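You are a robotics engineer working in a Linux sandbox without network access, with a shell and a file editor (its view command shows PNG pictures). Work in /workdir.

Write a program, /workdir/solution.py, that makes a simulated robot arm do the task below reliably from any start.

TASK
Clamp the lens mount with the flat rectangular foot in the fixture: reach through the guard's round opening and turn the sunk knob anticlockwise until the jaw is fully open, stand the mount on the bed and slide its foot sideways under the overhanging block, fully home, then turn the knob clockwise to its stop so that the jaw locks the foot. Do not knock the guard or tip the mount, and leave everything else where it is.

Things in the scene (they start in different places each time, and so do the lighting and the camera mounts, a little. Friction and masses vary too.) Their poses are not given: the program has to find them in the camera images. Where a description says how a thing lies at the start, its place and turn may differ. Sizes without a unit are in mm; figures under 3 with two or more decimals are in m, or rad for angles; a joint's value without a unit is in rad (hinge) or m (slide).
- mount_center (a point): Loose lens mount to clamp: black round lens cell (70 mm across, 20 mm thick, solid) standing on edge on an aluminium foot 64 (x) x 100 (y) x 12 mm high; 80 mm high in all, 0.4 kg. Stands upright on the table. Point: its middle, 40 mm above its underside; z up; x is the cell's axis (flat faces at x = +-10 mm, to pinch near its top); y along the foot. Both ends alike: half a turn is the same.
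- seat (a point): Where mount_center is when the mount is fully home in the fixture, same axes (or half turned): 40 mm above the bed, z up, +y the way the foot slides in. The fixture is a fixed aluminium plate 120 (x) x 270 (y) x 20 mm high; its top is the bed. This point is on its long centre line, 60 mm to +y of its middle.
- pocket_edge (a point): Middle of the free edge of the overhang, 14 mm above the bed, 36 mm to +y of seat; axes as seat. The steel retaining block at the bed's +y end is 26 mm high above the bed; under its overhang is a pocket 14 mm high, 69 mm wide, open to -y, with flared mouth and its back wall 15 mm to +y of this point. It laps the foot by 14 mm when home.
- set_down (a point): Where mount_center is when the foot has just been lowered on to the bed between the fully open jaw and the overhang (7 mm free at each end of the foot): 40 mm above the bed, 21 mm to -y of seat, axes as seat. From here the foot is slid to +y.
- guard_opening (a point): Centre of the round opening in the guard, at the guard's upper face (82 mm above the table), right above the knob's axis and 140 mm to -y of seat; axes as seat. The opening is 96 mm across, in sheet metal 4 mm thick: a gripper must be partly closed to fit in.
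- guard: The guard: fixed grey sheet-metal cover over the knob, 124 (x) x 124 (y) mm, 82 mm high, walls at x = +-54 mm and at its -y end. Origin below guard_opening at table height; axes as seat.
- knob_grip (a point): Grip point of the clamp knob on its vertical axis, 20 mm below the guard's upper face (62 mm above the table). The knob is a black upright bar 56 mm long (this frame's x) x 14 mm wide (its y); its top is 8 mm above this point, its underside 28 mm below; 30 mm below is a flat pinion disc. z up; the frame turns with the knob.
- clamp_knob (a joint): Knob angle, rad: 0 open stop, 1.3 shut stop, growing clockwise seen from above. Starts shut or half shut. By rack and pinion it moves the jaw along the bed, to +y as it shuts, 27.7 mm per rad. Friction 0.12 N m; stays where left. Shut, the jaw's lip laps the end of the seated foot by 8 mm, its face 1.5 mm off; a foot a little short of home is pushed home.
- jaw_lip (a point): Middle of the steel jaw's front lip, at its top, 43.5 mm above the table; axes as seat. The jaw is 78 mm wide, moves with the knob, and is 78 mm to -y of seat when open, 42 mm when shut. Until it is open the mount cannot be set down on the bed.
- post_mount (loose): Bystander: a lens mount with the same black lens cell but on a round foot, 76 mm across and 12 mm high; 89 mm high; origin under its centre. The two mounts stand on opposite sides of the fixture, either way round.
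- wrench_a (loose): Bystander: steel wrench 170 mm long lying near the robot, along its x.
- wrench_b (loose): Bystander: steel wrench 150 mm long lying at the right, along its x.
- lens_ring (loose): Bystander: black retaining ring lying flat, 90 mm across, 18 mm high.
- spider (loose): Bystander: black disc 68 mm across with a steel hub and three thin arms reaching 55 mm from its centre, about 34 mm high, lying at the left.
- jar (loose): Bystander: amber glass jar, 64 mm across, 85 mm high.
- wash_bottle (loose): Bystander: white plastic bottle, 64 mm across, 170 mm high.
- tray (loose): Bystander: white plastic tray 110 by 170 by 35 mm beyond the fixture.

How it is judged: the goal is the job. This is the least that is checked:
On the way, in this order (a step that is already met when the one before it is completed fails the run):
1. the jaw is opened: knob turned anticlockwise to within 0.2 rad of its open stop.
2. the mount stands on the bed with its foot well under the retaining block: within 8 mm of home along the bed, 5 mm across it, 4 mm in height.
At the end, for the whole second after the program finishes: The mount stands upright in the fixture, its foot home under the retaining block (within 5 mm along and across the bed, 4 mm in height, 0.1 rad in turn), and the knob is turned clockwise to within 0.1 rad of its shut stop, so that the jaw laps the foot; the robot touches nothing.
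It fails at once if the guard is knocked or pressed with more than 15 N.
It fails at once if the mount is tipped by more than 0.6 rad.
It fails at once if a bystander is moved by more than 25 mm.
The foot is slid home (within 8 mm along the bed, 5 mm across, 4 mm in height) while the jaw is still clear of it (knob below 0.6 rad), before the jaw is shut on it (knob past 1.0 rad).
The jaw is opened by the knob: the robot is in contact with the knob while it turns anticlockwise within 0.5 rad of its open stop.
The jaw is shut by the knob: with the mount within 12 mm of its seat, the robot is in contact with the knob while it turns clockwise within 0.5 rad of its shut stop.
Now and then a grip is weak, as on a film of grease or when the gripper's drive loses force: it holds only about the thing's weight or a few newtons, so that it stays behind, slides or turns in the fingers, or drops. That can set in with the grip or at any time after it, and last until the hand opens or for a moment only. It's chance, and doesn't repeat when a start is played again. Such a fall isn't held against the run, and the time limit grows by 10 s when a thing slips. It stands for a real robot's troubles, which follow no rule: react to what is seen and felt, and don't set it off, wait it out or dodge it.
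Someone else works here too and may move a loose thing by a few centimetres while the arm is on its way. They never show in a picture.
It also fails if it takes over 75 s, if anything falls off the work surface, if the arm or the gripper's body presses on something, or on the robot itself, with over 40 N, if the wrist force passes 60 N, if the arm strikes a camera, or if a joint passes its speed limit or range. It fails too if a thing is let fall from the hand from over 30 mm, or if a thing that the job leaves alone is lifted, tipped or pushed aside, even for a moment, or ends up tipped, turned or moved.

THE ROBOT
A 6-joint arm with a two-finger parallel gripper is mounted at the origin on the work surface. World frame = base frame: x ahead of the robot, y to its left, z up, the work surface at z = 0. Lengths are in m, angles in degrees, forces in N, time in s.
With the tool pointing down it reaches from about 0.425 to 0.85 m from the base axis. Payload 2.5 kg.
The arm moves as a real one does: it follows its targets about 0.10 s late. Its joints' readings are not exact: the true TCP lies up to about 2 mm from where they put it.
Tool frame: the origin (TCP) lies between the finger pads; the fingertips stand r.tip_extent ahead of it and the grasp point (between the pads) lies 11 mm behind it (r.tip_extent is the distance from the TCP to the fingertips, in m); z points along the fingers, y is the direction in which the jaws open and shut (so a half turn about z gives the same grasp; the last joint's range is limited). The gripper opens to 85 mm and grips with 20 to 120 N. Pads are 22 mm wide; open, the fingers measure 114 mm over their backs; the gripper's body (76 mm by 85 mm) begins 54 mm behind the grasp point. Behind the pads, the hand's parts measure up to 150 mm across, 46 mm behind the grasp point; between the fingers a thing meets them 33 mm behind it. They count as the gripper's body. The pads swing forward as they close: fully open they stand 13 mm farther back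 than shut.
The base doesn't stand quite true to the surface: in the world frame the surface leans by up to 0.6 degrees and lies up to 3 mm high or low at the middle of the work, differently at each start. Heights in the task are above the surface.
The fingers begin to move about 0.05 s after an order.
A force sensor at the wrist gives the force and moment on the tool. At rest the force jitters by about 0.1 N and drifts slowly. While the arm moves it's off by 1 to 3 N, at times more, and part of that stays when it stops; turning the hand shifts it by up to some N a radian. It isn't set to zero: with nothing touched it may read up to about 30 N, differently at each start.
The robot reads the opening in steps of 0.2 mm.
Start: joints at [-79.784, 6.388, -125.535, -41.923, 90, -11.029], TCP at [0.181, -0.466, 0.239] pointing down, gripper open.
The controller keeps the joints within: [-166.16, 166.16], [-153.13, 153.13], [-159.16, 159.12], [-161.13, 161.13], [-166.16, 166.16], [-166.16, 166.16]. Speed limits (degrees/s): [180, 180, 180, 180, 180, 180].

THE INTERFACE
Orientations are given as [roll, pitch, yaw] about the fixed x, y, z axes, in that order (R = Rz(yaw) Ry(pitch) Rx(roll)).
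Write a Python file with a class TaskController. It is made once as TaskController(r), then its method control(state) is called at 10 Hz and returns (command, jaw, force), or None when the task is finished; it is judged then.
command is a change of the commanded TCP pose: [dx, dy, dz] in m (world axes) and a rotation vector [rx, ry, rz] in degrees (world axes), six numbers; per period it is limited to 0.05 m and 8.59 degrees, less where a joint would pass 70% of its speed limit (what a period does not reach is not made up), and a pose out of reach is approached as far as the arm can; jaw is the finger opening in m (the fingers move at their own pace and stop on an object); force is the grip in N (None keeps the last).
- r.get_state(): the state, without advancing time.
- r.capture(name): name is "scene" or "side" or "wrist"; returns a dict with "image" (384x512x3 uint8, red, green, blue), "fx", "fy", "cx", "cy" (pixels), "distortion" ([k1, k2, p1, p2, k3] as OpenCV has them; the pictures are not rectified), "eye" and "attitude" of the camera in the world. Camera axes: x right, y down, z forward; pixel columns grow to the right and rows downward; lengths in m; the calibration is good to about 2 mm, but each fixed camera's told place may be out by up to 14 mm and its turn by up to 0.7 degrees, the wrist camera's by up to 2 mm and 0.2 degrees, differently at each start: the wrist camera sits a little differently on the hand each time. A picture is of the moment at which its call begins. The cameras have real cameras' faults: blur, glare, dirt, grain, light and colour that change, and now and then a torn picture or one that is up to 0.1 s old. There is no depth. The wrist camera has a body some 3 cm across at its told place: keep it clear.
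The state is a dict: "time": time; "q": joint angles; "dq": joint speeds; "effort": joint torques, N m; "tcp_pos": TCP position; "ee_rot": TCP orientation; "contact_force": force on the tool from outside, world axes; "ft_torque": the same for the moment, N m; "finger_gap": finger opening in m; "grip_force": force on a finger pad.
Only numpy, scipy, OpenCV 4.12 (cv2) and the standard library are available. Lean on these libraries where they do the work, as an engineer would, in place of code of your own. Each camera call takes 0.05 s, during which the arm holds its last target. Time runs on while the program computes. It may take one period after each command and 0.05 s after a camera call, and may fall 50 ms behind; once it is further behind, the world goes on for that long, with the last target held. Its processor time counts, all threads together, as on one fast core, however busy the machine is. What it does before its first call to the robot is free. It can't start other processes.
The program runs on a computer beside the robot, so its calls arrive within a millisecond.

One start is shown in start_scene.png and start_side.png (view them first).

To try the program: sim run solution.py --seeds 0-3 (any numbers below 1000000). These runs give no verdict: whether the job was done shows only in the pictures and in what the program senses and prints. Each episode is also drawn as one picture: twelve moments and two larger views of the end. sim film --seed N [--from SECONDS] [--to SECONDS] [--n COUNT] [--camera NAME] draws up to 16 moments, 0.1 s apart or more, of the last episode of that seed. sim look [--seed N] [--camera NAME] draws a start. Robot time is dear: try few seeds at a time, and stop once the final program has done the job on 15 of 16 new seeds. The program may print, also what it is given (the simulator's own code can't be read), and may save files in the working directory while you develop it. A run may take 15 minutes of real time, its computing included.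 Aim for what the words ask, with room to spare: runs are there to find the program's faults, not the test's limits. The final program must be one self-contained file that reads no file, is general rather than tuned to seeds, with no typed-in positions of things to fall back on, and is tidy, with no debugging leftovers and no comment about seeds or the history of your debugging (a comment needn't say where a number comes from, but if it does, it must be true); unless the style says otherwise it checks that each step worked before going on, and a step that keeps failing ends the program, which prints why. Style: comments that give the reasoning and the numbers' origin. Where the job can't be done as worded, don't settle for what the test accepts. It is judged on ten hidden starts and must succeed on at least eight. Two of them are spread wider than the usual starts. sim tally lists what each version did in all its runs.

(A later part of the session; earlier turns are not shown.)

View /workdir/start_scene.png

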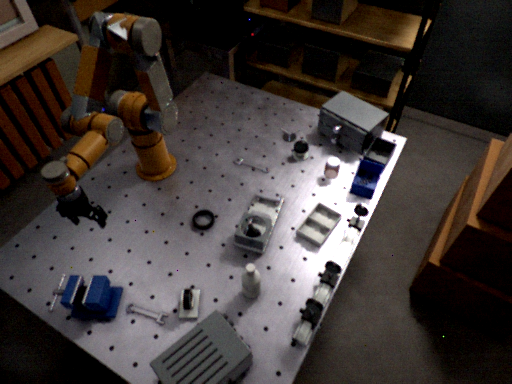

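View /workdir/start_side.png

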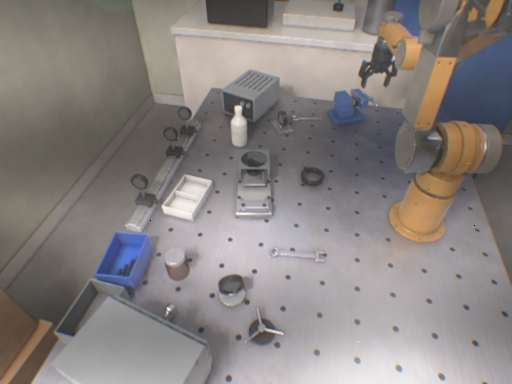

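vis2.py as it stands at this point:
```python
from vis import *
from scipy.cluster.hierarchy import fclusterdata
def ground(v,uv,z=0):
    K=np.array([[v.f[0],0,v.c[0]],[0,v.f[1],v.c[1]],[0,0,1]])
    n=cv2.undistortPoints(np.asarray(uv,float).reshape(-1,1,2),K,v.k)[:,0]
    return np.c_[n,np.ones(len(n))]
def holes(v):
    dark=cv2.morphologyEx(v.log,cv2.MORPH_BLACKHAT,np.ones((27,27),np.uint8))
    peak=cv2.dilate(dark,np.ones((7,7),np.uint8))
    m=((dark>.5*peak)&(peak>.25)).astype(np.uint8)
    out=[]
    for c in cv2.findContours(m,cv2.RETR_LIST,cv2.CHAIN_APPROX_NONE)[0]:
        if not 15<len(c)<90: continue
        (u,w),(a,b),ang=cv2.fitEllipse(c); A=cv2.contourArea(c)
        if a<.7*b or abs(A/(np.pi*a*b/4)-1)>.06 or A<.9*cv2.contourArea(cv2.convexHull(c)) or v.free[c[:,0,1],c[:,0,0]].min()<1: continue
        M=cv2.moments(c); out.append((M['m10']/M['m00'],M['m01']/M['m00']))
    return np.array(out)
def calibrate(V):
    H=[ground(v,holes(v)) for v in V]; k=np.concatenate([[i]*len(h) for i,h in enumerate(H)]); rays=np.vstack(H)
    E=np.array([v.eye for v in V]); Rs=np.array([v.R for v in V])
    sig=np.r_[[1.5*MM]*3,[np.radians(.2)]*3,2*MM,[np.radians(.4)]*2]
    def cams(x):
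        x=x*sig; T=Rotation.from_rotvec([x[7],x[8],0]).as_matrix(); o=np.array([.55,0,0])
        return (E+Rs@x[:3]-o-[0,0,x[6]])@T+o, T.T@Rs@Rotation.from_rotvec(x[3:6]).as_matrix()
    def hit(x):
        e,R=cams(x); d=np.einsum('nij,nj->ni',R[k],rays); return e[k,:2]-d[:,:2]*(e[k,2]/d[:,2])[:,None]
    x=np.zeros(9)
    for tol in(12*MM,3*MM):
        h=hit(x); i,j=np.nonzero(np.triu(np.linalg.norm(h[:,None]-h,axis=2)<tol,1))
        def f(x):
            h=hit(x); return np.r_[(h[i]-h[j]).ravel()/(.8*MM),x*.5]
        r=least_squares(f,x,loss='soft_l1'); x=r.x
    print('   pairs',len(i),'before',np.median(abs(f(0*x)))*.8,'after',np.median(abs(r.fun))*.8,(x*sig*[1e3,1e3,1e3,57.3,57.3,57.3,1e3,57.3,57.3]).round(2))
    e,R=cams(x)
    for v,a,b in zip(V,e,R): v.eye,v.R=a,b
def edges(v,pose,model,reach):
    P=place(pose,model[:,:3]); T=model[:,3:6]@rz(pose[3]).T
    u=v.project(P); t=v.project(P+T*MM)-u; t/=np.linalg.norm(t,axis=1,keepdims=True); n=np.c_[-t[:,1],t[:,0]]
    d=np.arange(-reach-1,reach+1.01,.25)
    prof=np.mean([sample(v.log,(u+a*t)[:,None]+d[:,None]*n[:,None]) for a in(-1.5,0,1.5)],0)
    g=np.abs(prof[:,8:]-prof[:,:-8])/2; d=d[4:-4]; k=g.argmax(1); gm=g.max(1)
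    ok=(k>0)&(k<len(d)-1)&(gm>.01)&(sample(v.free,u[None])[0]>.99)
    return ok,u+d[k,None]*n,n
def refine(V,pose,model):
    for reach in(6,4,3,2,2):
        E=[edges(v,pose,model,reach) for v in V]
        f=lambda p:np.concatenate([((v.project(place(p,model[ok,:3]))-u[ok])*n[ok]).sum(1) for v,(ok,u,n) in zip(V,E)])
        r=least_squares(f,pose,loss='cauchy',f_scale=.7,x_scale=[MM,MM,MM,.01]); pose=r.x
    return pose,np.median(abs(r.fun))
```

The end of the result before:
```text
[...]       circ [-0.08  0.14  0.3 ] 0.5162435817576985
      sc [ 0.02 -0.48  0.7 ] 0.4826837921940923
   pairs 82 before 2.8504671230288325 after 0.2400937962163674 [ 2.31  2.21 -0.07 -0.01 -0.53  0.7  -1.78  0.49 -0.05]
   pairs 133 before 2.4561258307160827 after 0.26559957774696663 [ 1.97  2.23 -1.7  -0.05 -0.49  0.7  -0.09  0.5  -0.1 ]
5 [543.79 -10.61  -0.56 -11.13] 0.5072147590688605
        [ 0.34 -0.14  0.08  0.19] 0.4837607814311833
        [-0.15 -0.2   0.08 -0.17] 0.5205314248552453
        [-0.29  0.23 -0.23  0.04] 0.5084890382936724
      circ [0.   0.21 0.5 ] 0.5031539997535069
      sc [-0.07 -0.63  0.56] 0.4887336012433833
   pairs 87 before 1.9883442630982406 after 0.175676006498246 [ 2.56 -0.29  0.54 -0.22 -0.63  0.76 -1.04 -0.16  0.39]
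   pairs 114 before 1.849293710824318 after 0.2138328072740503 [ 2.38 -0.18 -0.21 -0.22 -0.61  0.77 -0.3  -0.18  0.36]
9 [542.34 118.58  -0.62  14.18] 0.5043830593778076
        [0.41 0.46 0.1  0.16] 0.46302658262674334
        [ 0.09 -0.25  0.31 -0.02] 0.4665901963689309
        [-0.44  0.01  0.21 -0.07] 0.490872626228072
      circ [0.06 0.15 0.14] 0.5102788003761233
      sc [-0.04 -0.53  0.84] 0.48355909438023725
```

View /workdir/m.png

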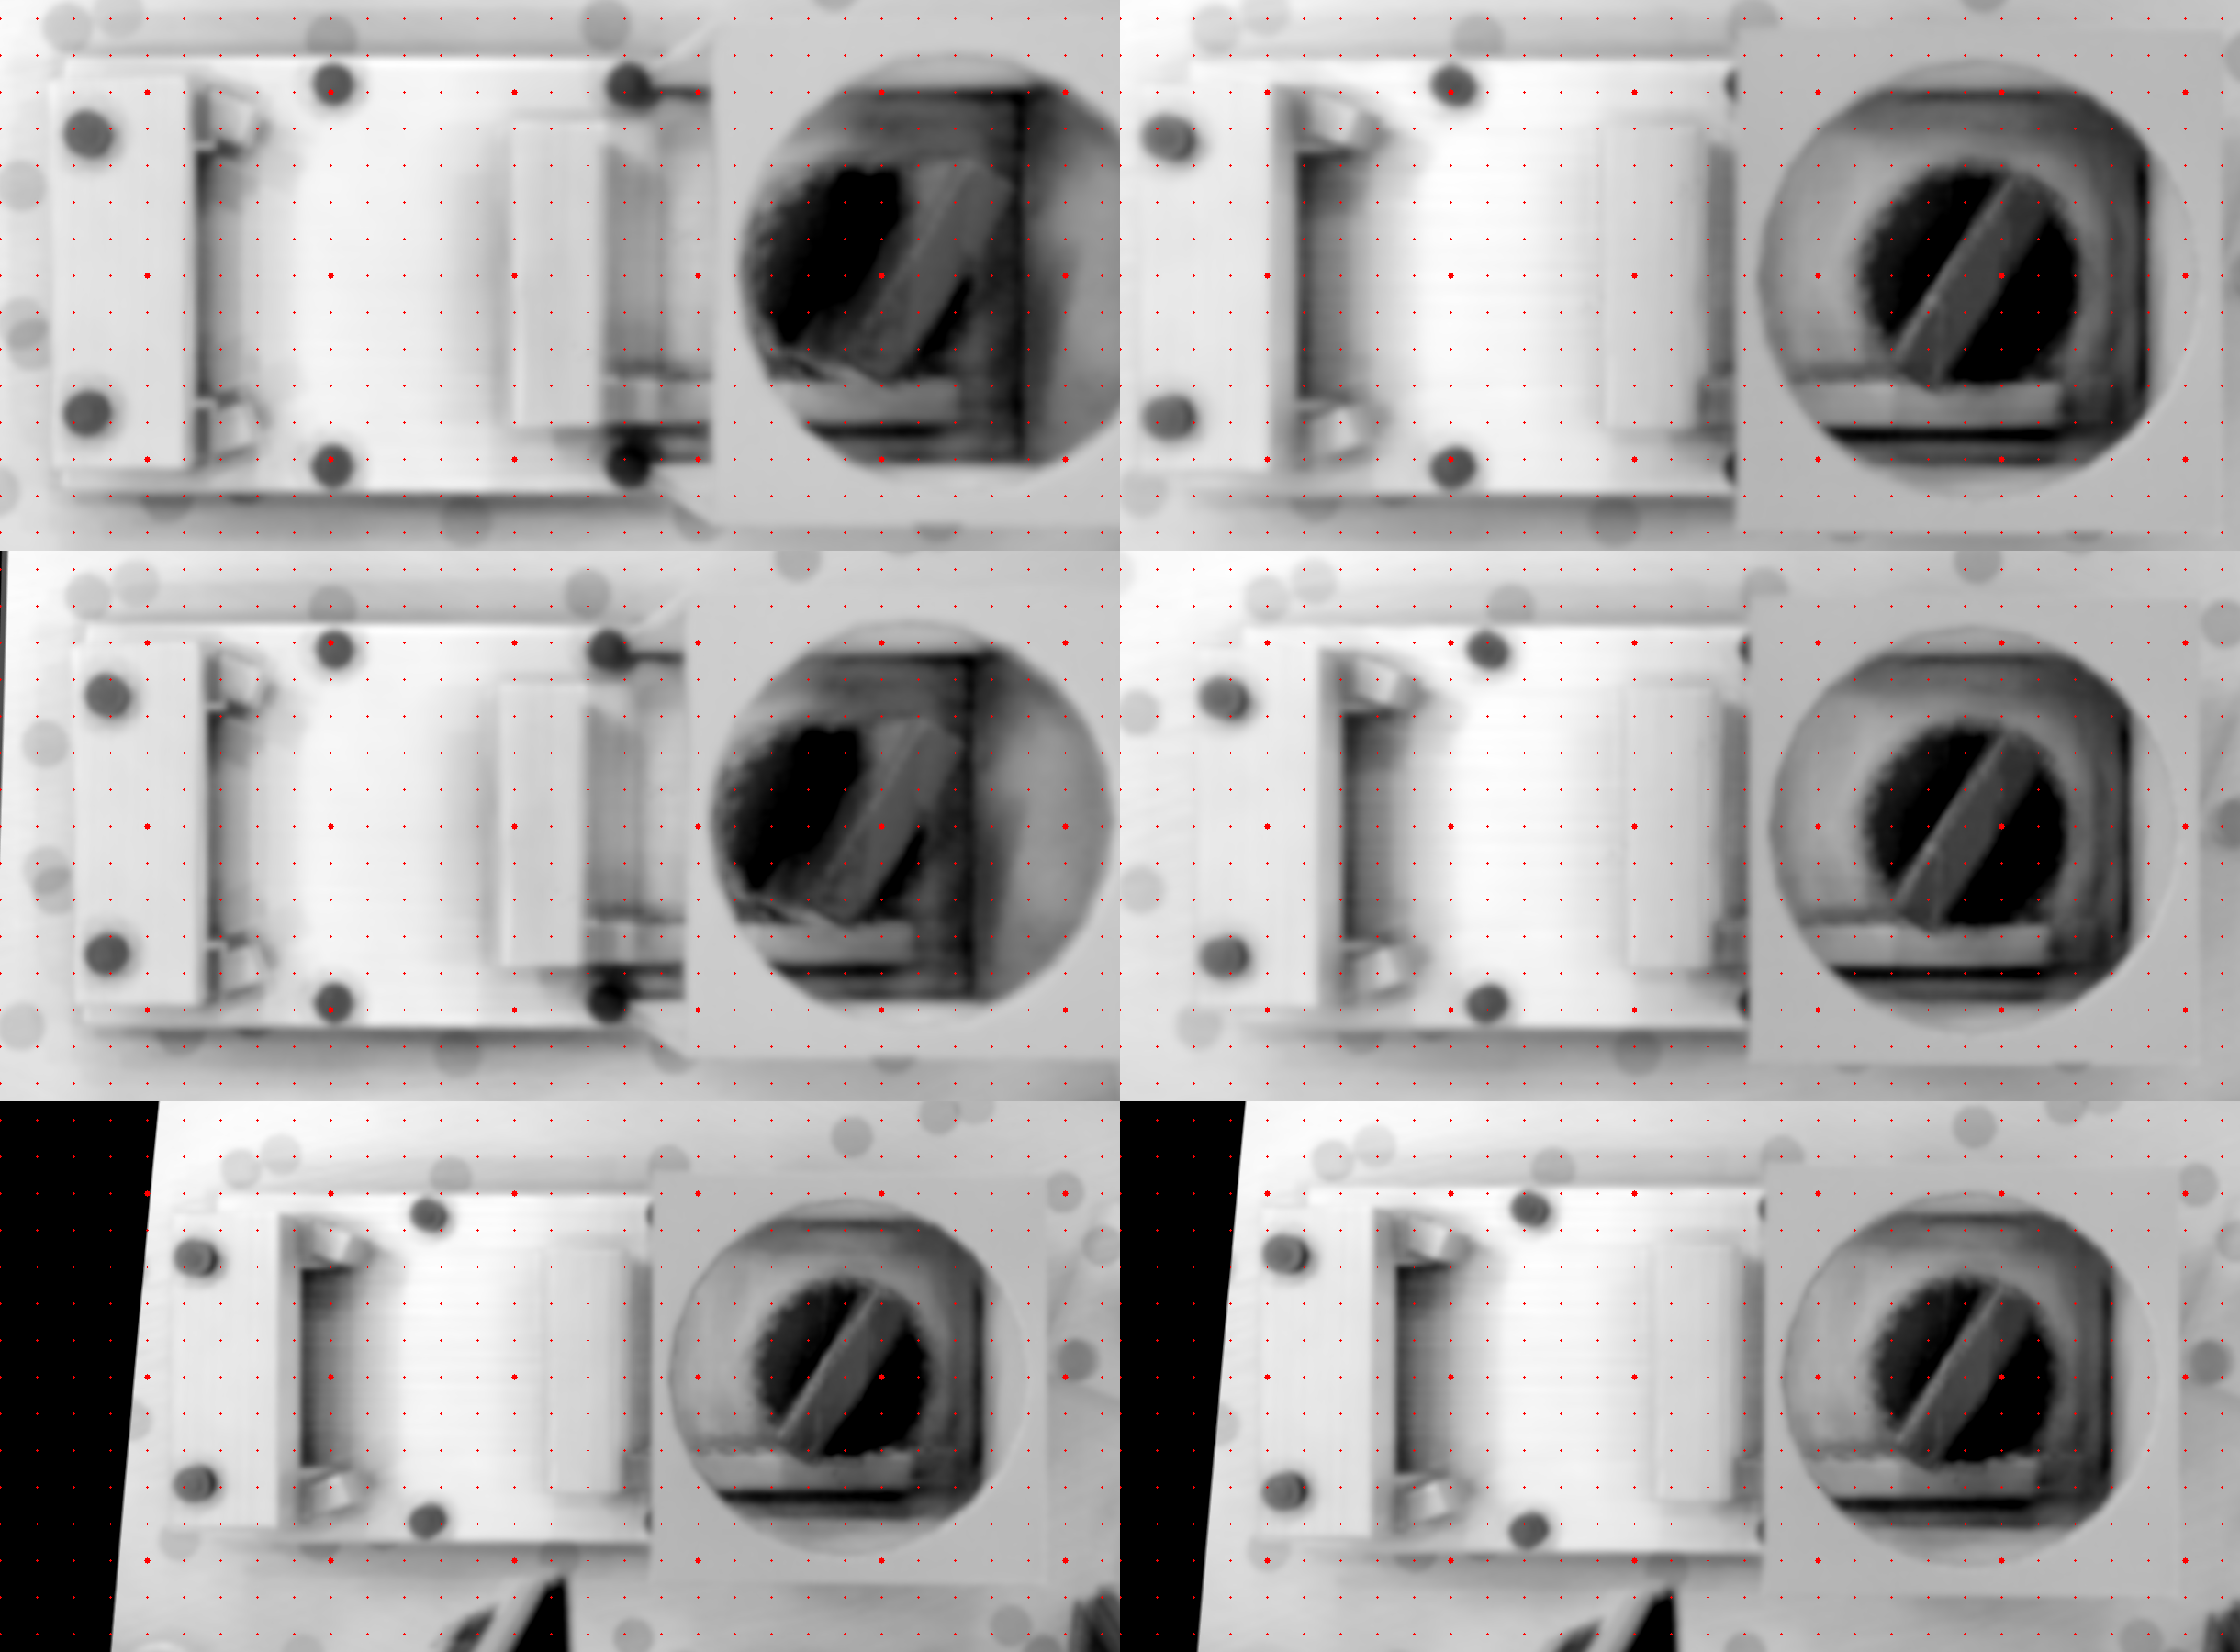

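```bash
cd /workdir; cat > solution.py <<'E'
"""Clamp the flat-footed lens mount in the fixture."""
import cv2
import numpy as np
from scipy.ndimage import uniform_filter1d
from scipy.optimize import least_squares
from scipy.spatial import cKDTree
from scipy.spatial.transform import Rotation

cv2.setNumThreads(1)
MM = 1e-3
DEG = np.pi / 180
TICK = 0.1


class Failed(Exception):
    """A step could not be done; the text says why."""


def rz(a):
    return Rotation.from_euler("z", a).as_matrix()


def rpy(angles):
    return Rotation.from_euler("xyz", angles, degrees=True).as_matrix()


def place(pose, points):
    return np.asarray(points) @ rz(pose[3]).T + pose[:3]


def compose(pose, local):
    return np.r_[place(pose, local[:3]), pose[3] + local[3]]


def relative(frame, pose):
    return np.r_[(pose[:3] - frame[:3]) @ rz(frame[3]), pose[3] - frame[3]]


def at(frame, x, y, z, yaw=0.0):
    return compose(frame, np.array([x * MM, y * MM, z * MM, yaw]))


def half_turn(a):
    return (a + np.pi / 2) % np.pi - np.pi / 2


def line(a, b, step=4):
    a, b = np.array(a, float), np.array(b, float)
    length = np.linalg.norm(b - a)
    n = max(int(length / step), 1)
    u = (np.arange(n)[:, None] + 0.5) / n
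    return np.c_[(a + u * (b - a)) * MM, np.tile((b - a) / length, (n, 1))]


def rectangle(x0, x1, y0, y1, z, step=4):
    c = [(x0, y0, z), (x1, y0, z), (x1, y1, z), (x0, y1, z)]
    return np.vstack([line(c[i - 1], c[i], step) for i in range(4)])


def circle(x, y, z, radius, step=4):
    a = np.linspace(0, 2 * np.pi, int(2 * np.pi * radius / step), endpoint=False)
    points = np.c_[x + radius * np.cos(a), y + radius * np.sin(a), np.full_like(a, z)]
    return np.c_[points * MM, -np.sin(a), np.cos(a), np.zeros_like(a)]


def moved(model, pose):
    return np.c_[place(pose, model[:, :3]), model[:, 3:] @ rz(pose[3]).T]


BED = 20
KNOB_Y = -140
SET_DOWN_Y = -21
KNOB_SHUT = 1.3
BAR_OPEN = 0.65

OPENING = circle(0, KNOB_Y, 82, 48)
SCREWS = np.vstack([circle(s * x, y, z, radius, 2) for s in (1, -1)
                    for x, y, z, radius in [(35, 59.5, 49, 6), (52, -0.5, 22, 5.5)]])
FIXTURE_FINE = np.vstack([OPENING, SCREWS])
FIXTURE_COARSE = np.vstack([
    OPENING[::2], SCREWS[::3], rectangle(-55, 55, -195, -86, 82, 14),
    line((60, -70, BED), (60, 75, BED), 10), line((-60, -70, BED), (-60, 75, BED), 10),
    line((-60, 75, BED), (60, 75, BED), 10), line((-48, 36, 46), (48, 36, 46), 8)])
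FOOT = rectangle(-32, 32, -50, 50, 12)
BAR = rectangle(-28, 28, -7, 7, 70, 2)


def knob_model(angle):
    lip = -78 + 27.7 * angle
    return np.vstack([moved(BAR, np.array([0, KNOB_Y * MM, 0, BAR_OPEN - angle])),
                      line((-36, lip, 43.5), (36, lip, 43.5))])


def sample(image, uv):
    uv = np.asarray(uv, np.float32)
    values = cv2.remap(image, uv.reshape(-1, uv.shape[-2], 2), None, cv2.INTER_LINEAR)
    return values.reshape(uv.shape[:-1] + image.shape[2:])


class View:
    def __init__(self, shot, state=None):
        self.told = np.array(shot["eye"]), rpy(shot["attitude"])
        self.eye, self.rot = self.told
        self.focal = np.array([shot["fx"], shot["fy"]])
        self.centre = np.array([shot["cx"], shot["cy"]])
        self.distortion = np.array(shot["distortion"])
        self.rgb = cv2.GaussianBlur(shot["image"].astype(np.float32), (0, 0), 0.8)
        self.log = np.log(self.rgb @ np.full(3, 1 / 3, np.float32) + 10)
        self.free = np.zeros_like(self.log)
        self.free[3:-3, 3:-3] = 1
        if state is not None:
            self.mask_hand(state)

    def mask_hand(self, state):
        half = state["finger_gap"] / MM / 2
        tip = 8 - 13 * (half / 42.5) ** 2
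        boxes = [((-14, 14), (half - 4, half + 17), (tip - 40, tip + 3)),
                 ((-22, 22), (half - 12, half + 45), (-70, tip - 33)),
                 ((-40, 40), (0, 45), (-80, -65))]
        for xs, ys, zs in boxes:
            for side in (1, -1):
                corners = np.array([(x, side * y, z) for x in xs for y in ys for z in zs]) * MM
                uv = self.project(corners @ rpy(state["ee_rot"]).T + state["tcp_pos"])
                cv2.fillConvexPoly(self.free, cv2.convexHull(uv.astype(np.int32)), 0)

    def project(self, points):
        p = (points - self.eye) @ self.rot
        n = np.clip(p[..., :2] / np.maximum(p[..., 2:], MM), -1.1, 1.1)
        r2 = n[..., :1] ** 2 + n[..., 1:] ** 2
        k1, k2, _, _, k3 = self.distortion
        return n * (1 + r2 * (k1 + r2 * (k2 + r2 * k3))) * self.focal + self.centre

    def darkness(self, size):
        return cv2.morphologyEx(self.log, cv2.MORPH_BLACKHAT, np.ones((size, size), np.uint8))

    def hole_rays(self):
        dark = self.darkness(27)
        peak = cv2.dilate(dark, np.ones((7, 7), np.uint8))
        blobs = ((dark > 0.5 * peak) & (peak > 0.25)).astype(np.uint8)
        matrix = np.array([[self.focal[0], 0, self.centre[0]], [0, self.focal[1], self.centre[1]], [0, 0, 1]])
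        rays = []
        for c in cv2.findContours(blobs, cv2.RETR_LIST, cv2.CHAIN_APPROX_NONE)[0]:
            if not 15 < len(c) < 90 or self.free[c[:, 0, 1], c[:, 0, 0]].min() < 1:
                continue
            minor, major = cv2.fitEllipse(c)[1]
            m = cv2.moments(c)
            if minor > 0.7 * major and abs(m["m00"] / (np.pi * minor * major / 4) - 1) < 0.06:
                uv = np.array([[[m["m10"], m["m01"]]]]) / m["m00"]
                rays.append(np.r_[cv2.undistortPoints(uv, matrix, self.distortion).ravel(), 1])
        return np.reshape(rays, (-1, 3))

    def trace(self, model):
        uv = self.project(model[:, :3])
        along = self.project(model[:, :3] + model[:, 3:] * MM) - uv
        along /= np.linalg.norm(along, axis=1, keepdims=True) + 1e-9
        return uv, along, np.c_[-along[:, 1], along[:, 0]], sample(self.free, uv) > 0.99

    def support(self, model):
        uv, along, across, seen = self.trace(model)
        g, t = [(sample(self.log, uv + d) - sample(self.log, uv - d)) / 2 for d in (across, along)]
        return edge_vote(g * g, g * g + t * t)[seen]

    def nearest_edges(self, model, reach):
        uv, along, across, seen = self.trace(model)
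        d = np.arange(-reach - 1, reach + 1.01, 0.25)
        profile = np.mean([sample(self.log, (uv + a * along)[:, None] + d[:, None] * across[:, None])
                           for a in (-1.5, 0, 1.5)], axis=0)
        slope = np.abs(profile[:, 8:] - profile[:, :-8]) / 2
        k = slope.argmax(axis=1)
        found = seen & (k > 0) & (k < slope.shape[1] - 1) & (slope.max(axis=1) > 0.01)
        return found, (uv + d[k + 4, None] * across)[found], across[found]


def edge_vote(across2, total2):
    aligned = across2 / (total2 + 1e-12)
    aligned *= aligned
    return total2 / (total2 + 0.02 ** 2) * (aligned * aligned - 0.27) / 0.73


def score(views, model):
    votes = np.concatenate([v.support(model) for v in views])
    return votes.sum() / max(len(votes), len(model) / 3)


class Calibration:
    SPREAD = np.r_[[1.5 * MM] * 3, 0.3 * DEG, 0.5 * DEG, 0.8 * DEG, 2 * MM, 0.4 * DEG, 0.4 * DEG]
    PIVOT = np.array([0.55, 0, 0])

    def __init__(self, x=np.zeros(9)):
        x = x * self.SPREAD
        self.shift = x[:3]
        self.turn = Rotation.from_rotvec(x[3:6]).as_matrix()
        self.lean = Rotation.from_rotvec([x[7], x[8], 0]).as_matrix()
        self.origin = self.PIVOT + [0, 0, x[6]] - self.lean @ self.PIVOT

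    def to_table(self, position, rot):
        return (position - self.origin) @ self.lean, self.lean.T @ rot

    def to_world(self, position, rot):
        return self.lean @ position + self.origin, self.lean @ rot

    def camera(self, eye, rot):
        return self.to_table(eye + rot @ self.shift, rot @ self.turn)

    def correct(self, view):
        view.eye, view.rot = self.camera(*view.told)
        return view

    @classmethod
    def fit(cls, views):
        seen = [(*v.told, ray) for v in views for ray in v.hole_rays()]
        if not seen:
            return None
        eyes, rots, rays = map(np.array, zip(*seen))

        def on_table(x):
            eye, rot = cls(x).camera(eyes, rots)
            d = np.einsum("nij,nj->ni", rot, rays)
            return eye[:, :2] - d[:, :2] * eye[:, 2:] / d[:, 2:]

        def residual(x, pairs):
            p = on_table(x)
            return np.r_[(p[pairs[:, 0]] - p[pairs[:, 1]]).ravel() / (0.8 * MM), 0.5 * x]

        x = np.zeros(9)
        for same_hole in (15 * MM, 2.5 * MM):
            pairs = cKDTree(on_table(x)).query_pairs(same_hole, output_type="ndarray")
            if len(pairs) < 20:
                return None
            x = least_squares(residual, x, loss="soft_l1", args=(pairs,)).x
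        return cls(x)


def search(views, model, low, high, yaws, dark_at=None):
    cell, bins = 2.5 * MM, 12
    pad = int(np.hypot(model[:, 0], model[:, 1]).max() / cell) + 2
    nx, ny = (np.subtract(high, low) / cell).astype(int)
    gx, gy = np.meshgrid(low[0] + cell * np.arange(-pad, nx + pad),
                         low[1] + cell * np.arange(-pad, ny + pad), indexing="ij")

    def plan_views(z):
        for v in views:
            uv = v.project(np.dstack([gx, gy, np.full_like(gx, z)]))
            yield v, uv, cv2.erode(sample(v.free, uv), None)

    votes = {}
    for z in np.unique(model[:, 2]):
        total, count = np.zeros((bins,) + gx.shape, np.float32), 0
        for v, uv, free in plan_views(z):
            plan = sample(v.log, uv)
            dx, dy = cv2.Sobel(plan, -1, 0, 1) / 8, cv2.Sobel(plan, -1, 1, 0) / 8
            for b, a in enumerate(np.arange(bins, dtype=np.float32) * np.pi / bins):
                total[b] += free * edge_vote((dy * np.cos(a) - dx * np.sin(a)) ** 2, dx * dx + dy * dy)
            count = count + free
        votes[z] = (100 * total / np.maximum(count, 1)).astype(np.int16)

    start = np.zeros((nx, ny), np.int16)
    if dark_at is not None:
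        total, count = 0, 0
        for v, uv, free in plan_views(dark_at):
            total = total + free * np.minimum(sample(v.darkness(81), uv) / 0.3, 1)
            count = count + free
        dark = cv2.blur(total / np.maximum(count, 1), (3, 3))[pad:-pad, pad:-pad]
        start = (40 * len(model) * (dark - 1)).astype(np.int16)

    best, pose = -np.inf, None
    for yaw in yaws:
        turned = moved(model, np.array([0, 0, 0, yaw]))
        cells = np.rint(turned[:, :2] / cell).astype(int) + pad
        ways = np.rint(np.arctan2(turned[:, 4], turned[:, 3]) * bins / np.pi).astype(int) % bins
        total = start.copy()
        for (i, j), b, z in zip(cells, ways, model[:, 2]):
            total += votes[z][b, i:i + nx, j:j + ny]
        i, j = np.unravel_index(total.argmax(), total.shape)
        if total[i, j] > best:
            best, pose = total[i, j], np.array([low[0] + i * cell, low[1] + j * cell, 0, yaw])
    return pose, best / 100 / len(model)


def refine(views, model, pose, reaches=(6, 4, 3, 2, 2), hold_height=False):
    height = pose[2]

    def residual(p, edges):
        points = place(p, model[:, :3])
        off = [((v.project(points[found]) - uv) * across).sum(axis=1)
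               for v, (found, uv, across) in zip(views, edges)]
        return np.concatenate(off + [np.full(20 if hold_height else 1, (p[2] - height) / MM)])

    for reach in reaches:
        edges = [v.nearest_edges(moved(model, pose), reach) for v in views]
        pose = least_squares(residual, pose, loss="cauchy", f_scale=0.7, ftol=1e-4,
                             x_scale=[MM, MM, MM, 0.01], args=(edges,)).x
    return pose, score(views, moved(model, pose))


def read_knob(views, fixture):
    angles = np.arange(-0.1, KNOB_SHUT + 0.1, 0.015)
    scores = [score(views, moved(knob_model(a), fixture)) for a in angles]
    return angles[np.argmax(scores)], max(scores)


class Arm:
    def __init__(self, r):
        self.r = r
        self.state = r.get_state()
        self.calibration = Calibration()
        self.jaw, self.grip = 85 * MM, 40
        self.adopt_reading()

    def adopt_reading(self):
        self.sent = np.array(self.state["tcp_pos"]), rpy(self.state["ee_rot"])
        self.target = self.reading()

    def reading(self):
        position, rot = self.calibration.to_table(self.state["tcp_pos"], rpy(self.state["ee_rot"]))
        _, pitch, yaw = Rotation.from_matrix(rot).as_euler("xyz")
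        unwound = (self.state["q"][0] - self.state["q"][5]) * DEG
        return np.r_[position, yaw + 2 * np.pi * round((unwound - yaw) / (2 * np.pi)), pitch]

    @property
    def force(self):
        return np.array(self.state["contact_force"])

    @property
    def gap(self):
        return self.state["finger_gap"]

    def step(self, target):
        self.target = np.r_[target, 0][:5]
        down = Rotation.from_euler("xyz", [np.pi, self.target[4], self.target[3]]).as_matrix()
        position, rot = self.calibration.to_world(self.target[:3], down)
        turn = Rotation.from_matrix(rot @ self.sent[1].T).as_rotvec(degrees=True)
        command = np.r_[position - self.sent[0], turn]
        self.sent = position, rot
        yield command, self.jaw, self.grip

    def wait(self, ticks):
        for _ in range(ticks):
            yield from self.step(self.target)

    def move(self, *poses, speed=0.35, spin=78 * DEG, ramp=3, settle=2, stop=None):
        path = np.array([self.target] + [np.r_[p, 0][:5] for p in poses])
        legs = np.diff(path, axis=0)
        ends = np.r_[0, np.cumsum(1e-6 + np.maximum(np.linalg.norm(legs[:, :3], axis=1) / speed,
                                                    np.linalg.norm(legs[:, 3:], axis=1) / spin))]
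        n = int(np.ceil(ends[-1] / TICK))
        times = np.arange(-(ramp // 2), n + ramp // 2 + 1) * ends[-1] / n
        points = np.column_stack([np.interp(times, ends, column) for column in path.T])
        for point in uniform_filter1d(points, ramp, axis=0, mode="nearest")[1:]:
            yield from self.step(point)
            if stop and stop():
                return False
        yield from self.wait(settle)
        return not (stop and stop())

    def travel(self, *poses):
        yield from self.move(*poses, settle=3)
        error = self.reading() - self.target
        if np.linalg.norm(error[:3]) > 2 * MM or np.abs(error[3:]).max() > 0.5 * DEG:
            yield from self.wait(1)
            self.adopt_reading()
            yield from self.move(poses[-1], settle=3)

    def bump(self, limit):
        rest = self.force
        return lambda: np.linalg.norm(self.force - rest) > limit

    def fingers(self, gap, grip=None):
        self.jaw, self.grip = gap, grip or self.grip
        yield from self.wait(2)
        for _ in range(15):
            before = self.gap
            yield from self.wait(1)
            if abs(self.gap - before) < 0.3 * MM:
                break

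    def look(self, frames=3):
        shots = [self.r.capture("wrist") for _ in range(frames)]
        shot = dict(shots[-1], image=np.sort([s["image"] for s in shots], axis=0)[frames // 2])
        return self.calibration.correct(View(shot, self.r.get_state()))


WORK_LOW, WORK_HIGH = (0.28, -0.52), (0.80, 0.52)
PINCH = 49
KNOB_TCP = 54


class TaskController:
    def __init__(self, r):
        self.arm = Arm(r)
        self.steps = self.job()

    def control(self, state):
        self.arm.state = state
        try:
            return next(self.steps, None)
        except Failed as why:
            print("Stopped:", why)
            return None

    def say(self, text):
        print(f"{self.arm.state['time']:5.1f} s  {text}")

    def job(self):
        yield from self.survey()
        yield from self.set_knob(0.0)
        yield from self.seat_mount()
        yield from self.set_knob(KNOB_SHUT)
        self.say("done")

    def survey(self):
        arm = self.arm
        wide = []
        for bearing in (-30 * DEG, 0, 30 * DEG):
            yield from arm.travel([0.51 * np.cos(bearing), 0.51 * np.sin(bearing), 0.34, bearing, -12 * DEG])
            wide.append(arm.look())
        rough, quality = search(wide, FIXTURE_COARSE, (0.35, -0.3), (0.8, 0.35), np.arange(-80, 81, 2) * DEG)
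        self.say(f"rough {rough} {quality}")
        close = []
        for x, y, yaw, pitch in [(0, -70, 70, -8), (-30, -120, 0, -14), (0, -70, -60, -8)]:
            yield from arm.travel(np.r_[at(rough, x, y, 195, yaw * DEG), pitch * DEG])
            close.append(arm.look())
        arm.calibration = Calibration.fit(wide + close)
        arm.adopt_reading()
        for v in wide + close:
            arm.calibration.correct(v)
        rough, quality = search(close, FIXTURE_COARSE, rough[:2] - 0.02, rough[:2] + 0.02, rough[3] + np.arange(-5, 5.1, .5) * DEG)
        self.fixture, quality = refine(close, FIXTURE_FINE, rough, (4, 3, 2, 2))
        self.knob, q = read_knob(close, self.fixture)
        self.mount, qm = search(wide, FOOT, WORK_LOW, WORK_HIGH, np.arange(0, 180, 3) * DEG, 72 * MM)
        self.say(f"fixture {self.fixture} {quality:.2f} knob {self.knob:.2f} {q:.2f} mount {self.mount} {qm:.2f}")

    def rise(self, z=0.195):
        pose = self.arm.target.copy()
        pose[2] = max(pose[2], z)
        return pose

    def set_knob(self, goal):
        arm = self.arm
        way = 1 if goal == 0 else -1
        for _ in range(3):
            arm.jaw = 36 * MM
            yaw = BAR_OPEN - self.knob
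            yield from arm.travel(at(self.fixture, 0, KNOB_Y, 125, yaw), at(self.fixture, 0, KNOB_Y, 105, yaw))
            self.say("above knob")
            if (yield from arm.move(at(self.fixture, 0, KNOB_Y, KNOB_TCP, yaw), speed=0.06, stop=arm.bump(7))):
                force, torque = arm.force, arm.state["ft_torque"][2]
                yield from arm.fingers(0, 40)
                self.say(f"knob gripped {arm.gap}")
                stop = self.fixture[3] + BAR_OPEN - goal
                rate = 0
                while way * (stop - arm.target[3]) > -6 * DEG:
                    left = way * (stop - arm.target[3])
                    rate = min(rate + 2 * DEG, 5 * DEG, max(0.4 * (left - 2 * DEG), 0.8 * DEG))
                    target = arm.target.copy()
                    target[3] += way * rate
                    target[:2] += np.clip(0.02 * (arm.force - force)[:2], -0.4, 0.4) * MM
                    yield from arm.step(target)
                    if way * (torque - arm.state["ft_torque"][2]) > 0.6:
                        break
                self.say(f"turned to {relative(self.fixture, arm.reading()) * [1e3,1e3,1e3,1]}")
                yield from arm.fingers(32 * MM)
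            yield from arm.move(self.rise(0.11), speed=0.15, settle=0)
            arm.jaw = 85 * MM
            yield from arm.travel(self.rise())
            self.knob, q = read_knob([arm.look()], self.fixture)
            self.say(f"knob {self.knob:.2f} {q:.2f}")
            if abs(self.knob - goal) < 0.06:
                return
        raise Failed("knob")

    def find_mount(self, radius=0.06):
        view = self.arm.look()
        found = []
        for z in (0, BED * MM):
            pose, q = search([view], moved(FOOT, np.array([0, 0, z, 0])), self.mount[:2] - radius, self.mount[:2] + radius,
                             np.arange(0, 180, 3) * DEG, z + 72 * MM)
            pose[2] = z
            x, y = relative(self.fixture, pose)[:2] / MM
            if (abs(x) < 60 and -195 < y < 75) == (z > 0):
                found.append(refine([view], FOOT, pose, (4, 3, 2), hold_height=True))
        pose, q = max(found, key=lambda f: f[1])
        self.say(f"mount {pose * [1e3,1e3,1e3,57.3]} {q:.2f} rel {relative(self.fixture, pose)* [1e3,1e3,1e3,57.3]}")
        pose[3] = self.mount[3] + half_turn(pose[3] - self.mount[3])
        self.mount = pose

    def in_hand(self, held):
        view = self.arm.look()
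        tcp = self.arm.reading()
        pose, q = refine([view], FOOT, compose(tcp, held))
        self.say(f"in hand {relative(tcp, pose) * [1e3,1e3,1e3,57.3]} {q:.2f} gap {self.arm.gap}")

    def seat_mount(self):
        arm = self.arm
        bearing = np.arctan2(self.mount[1], self.mount[0])
        self.mount[3] = self.fixture[3] + half_turn(self.mount[3] + np.pi / 2 - self.fixture[3]) - np.pi / 2
        yield from arm.travel(at(self.mount, 0, -50, 195, np.pi / 2))
        self.find_mount()
        yield from arm.travel(at(self.mount, 0, -40, 110, np.pi / 2))
        self.find_mount()
        arm.jaw = 55 * MM
        yield from arm.move(at(self.mount, 0, 0, 100, np.pi / 2), settle=1)
        yield from arm.move(at(self.mount, 0, 0, PINCH, np.pi / 2), speed=0.08, stop=arm.bump(7))
        held = relative(arm.reading(), self.mount)
        self.in_hand(held)
        yield from arm.fingers(0, 100)
        self.in_hand(held)
        yield from arm.move(self.rise(0.149), speed=0.15)
        self.in_hand(held)
        yaw = np.copysign(np.pi / 2, arm.target[3] - self.fixture[3])
        yield from arm.move(at(self.fixture, 0, -16, PINCH + 100, yaw), speed=0.25, ramp=5)
        self.in_hand(held)
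        yield from arm.move(at(self.fixture, 0, SET_DOWN_Y, PINCH + 52, yaw), speed=0.1)
        self.in_hand(held)
        if arm.gap < 0.01:
            raise Failed("lost")
        yield from arm.move(at(self.fixture, 0, SET_DOWN_Y, PINCH + BED + 4, yaw), speed=0.04, stop=arm.bump(6))
        self.say("near bed")
        yield from arm.move(at(self.fixture, 0, SET_DOWN_Y, PINCH + BED - 5, yaw), speed=0.005, ramp=1, stop=arm.bump(3))
        self.say(f"touch {relative(self.fixture, arm.reading()) * [1e3,1e3,1e3,57.3]}")
        z = relative(self.fixture, arm.reading())[2] / MM
        yield from arm.move(at(self.fixture, 0, SET_DOWN_Y, z, yaw), ramp=1)
        yield from arm.move(at(self.fixture, 0, 3, z, yaw), speed=0.012, stop=arm.bump(10))
        self.say(f"slid {relative(self.fixture, arm.reading()) * [1e3,1e3,1e3,57.3]}")
        yield from arm.move(at(self.fixture, 0, 0, z, yaw), ramp=1)
        yield from arm.fingers(55 * MM)
        yield from arm.move(self.rise(0.12), speed=0.15, settle=0)
        arm.jaw = 85 * MM
        yield from arm.travel(at(self.fixture, 0, -50 * np.sign(yaw), 140, yaw))
        self.mount = at(self.fixture, 0, 0, BED)
        self.find_mount()
E
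cat > dbg.py <<'E'

import pickle as _pk, time as _tm
np.set_printoptions(suppress=True,precision=3,linewidth=200)
_T=TaskController
class _R:
    def __init__(s,r): s.r=r; s.shots=[]; s.tip_extent=r.tip_extent
    def get_state(s): return s.r.get_state()
    def capture(s,n):
        c=s.r.capture(n); st=s.r.get_state()
        if s.shots and s.shots[-1][0]==n and st['time']-s.shots[-1][2]['time']<0.07: s.shots.pop()
        s.shots.append((n,c,st)); return c
class TaskController(_T):
    def __init__(s,r):
        s._r=_R(r); s._f=open('data/run_%d.pkl'%int(_tm.time()*1e6),'wb'); _T.__init__(s,s._r); print('LOG',s._f.name)
    def say(s,t):
        _T.say(s,t); _pk.dump(('say',t),s._f)
    def control(s,st):
        try: return _T.control(s,st)
        finally:
            for x in s._r.shots: _pk.dump(('shot',x,dict(s.arm.calibration.__dict__),getattr(s,'fixture',None),getattr(s,'mount',None)),s._f)
            s._r.shots=[]
            _pk.dump(('st',st,s.arm.target.copy(),s.arm.reading(),getattr(s,'fixture',None)),s._f); s._f.flush()
E
cat > run.sh <<'E'
cat solution.py dbg.py $2 > dev.py; sim run dev.py --seeds $1 > out.txt 2>&1
awk '/^seed [0-9]+:/{s=$2;sub(":","",s)} /LOG/{system("mv "$2" data/r"s".pkl")}' out.txt; grep -v -e LOG -e printed: out.txt; cat out.txt >> all.txt
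E
cat > lg.py <<'E'
import pickle,sys
from solution import *
np.set_printoptions(suppress=True,precision=1,linewidth=220,floatmode='fixed',sign=' ')
def load(s):
    f=open(f'data/r{s}.pkl','rb'); o=[]
    try:
        while 1:o.append(pickle.load(f))
    except EOFError: return o
def view(e):
    c=Calibration(); c.__dict__.update(e[2]); return c.correct(View(e[1][1],e[1][2]))
if __name__=='__main__':
    a,b=map(float,sys.argv[2:4]); t=0
    for e in load(sys.argv[1]):
        if e[0]=='st':
            st=e[1];t=st['time']
            if a<=t<=b: print(f'{t:.2f}',relative(e[4],e[2])*[1e3,1e3,1e3,57.3],relative(e[4],e[3])*[1e3,1e3,1e3,57.3],'F',st['contact_force']@rz(e[4][3]),'T*10',st['ft_torque']@rz(e[4][3])*10,round(st['finger_gap']*1e3,1),round(st['grip_force']))
        elif e[0]=='say' and a<=t<=b: print('  >>',e[1])
E
bash run.sh 0-1
```

```text
seed 0: ran (43.57 s, 0.67 s of it while the program computed)
  peaks (forces smoothed over 0.04 s; joint_speed as a share of its limit): {'wrist_N': 7.7, 'joint_speed': 0.48}
      5.1 s  rough [ 0.54  -0.075  0.    -0.454] 0.49366197183098587
     11.9 s  fixture [ 0.538 -0.073 -0.    -0.445] 0.74 knob 0.81 0.42 mount [ 0.43  -0.323  0.     2.356] 0.64
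     13.5 s  above knob
     15.2 s  knob gripped 0.013571999999999999
     17.1 s  turned to [   0.533 -139.664   54.306    0.679]
     18.8 s  knob 0.04 0.49
     20.1 s  mount [ 430.959 -323.346   -0.15   132.245] 0.89 rel [  10.966 -271.857    0.049  157.761]
     21.1 s  mount [ 431.273 -323.035   -0.258  132.176] 0.80 rel [  11.116 -271.442   -0.059  157.693]
     22.9 s  in hand [  1.735  -0.172 -51.657 -89.811] 0.81 gap 0.05499
     23.5 s  in hand [  1.728  -1.117 -51.755 -90.469] 0.86 gap 0.018954
     24.8 s  in hand [ -1.532  -1.453 -55.25  -90.462] 0.74 gap 0.018954
     26.6 s  in hand [  2.655  -1.336 -49.633 -89.849] 0.63 gap 0.018954
     27.7 s  in hand [  1.288  -1.342 -56.186 -90.201] 0.79 gap 0.018954
     29.0 s  near bed
     30.0 s  touch [  0.666 -21.005  69.379  90.017]
     32.8 s  slid [ 0.536  1.215 69.727 90.001]
     34.9 s  mount [533.448 -88.246  20.038 155.494] 0.38 rel [  2.194 -15.539  20.237 181.01 ]
     36.4 s  above knob
     38.1 s  knob gripped 0.013338
     40.4 s  turned to [   0.016 -139.273   54.33    -0.664]
     42.1 s  knob 1.26 0.17
     42.1 s  done
seed 1: ran (28.59 s, 0.89 s of it while the program computed)
  peaks (forces smoothed over 0.04 s; joint_speed as a share of its limit): {'wrist_N': 9.3, 'joint_speed': 0.55}
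      5.2 s  rough [0.465 0.    0.    0.419] 0.5991549295774647
     10.4 s  fixture [ 0.465 -0.002 -0.     0.401] 0.76 knob 1.13 0.57 mount [ 0.43  -0.318  0.     1.518] 0.77
     11.9 s  above knob
     13.6 s  knob gripped 0.013338
     16.0 s  turned to [   0.63  -138.759   55.03     0.698]
     17.7 s  knob 0.04 0.60
     19.3 s  mount [ 429.629 -319.258   -0.179   86.288] 0.93 rel [-156.483 -278.723   -0.157   63.291]
     20.3 s  mount [ 429.479 -319.31    -0.29    86.141] 0.84 rel [-156.641 -278.712   -0.269   63.145]
     22.1 s  in hand [ -0.881   0.357 -54.274 -90.089] 0.96 gap 0.05499
     22.8 s  in hand [ -1.107  -1.465 -54.705 -91.065] 0.95 gap 0.018954
     24.0 s  in hand [ -2.082   1.479 -49.904 -90.721] 0.24 gap 0.0
     26.1 s  in hand [ -0.825  -0.057 -49.347 -90.725] -0.02 gap 0.0
     27.1 s  in hand [ -0.001  -1.147 -58.165 -90.199] 0.19 gap 0.0
    Stopped: lost
seed 0 drawn, picture: /workdir/pics/film_21_0.png
seed 1 drawn, picture: /workdir/pics/film_21_1.png
2 run
```

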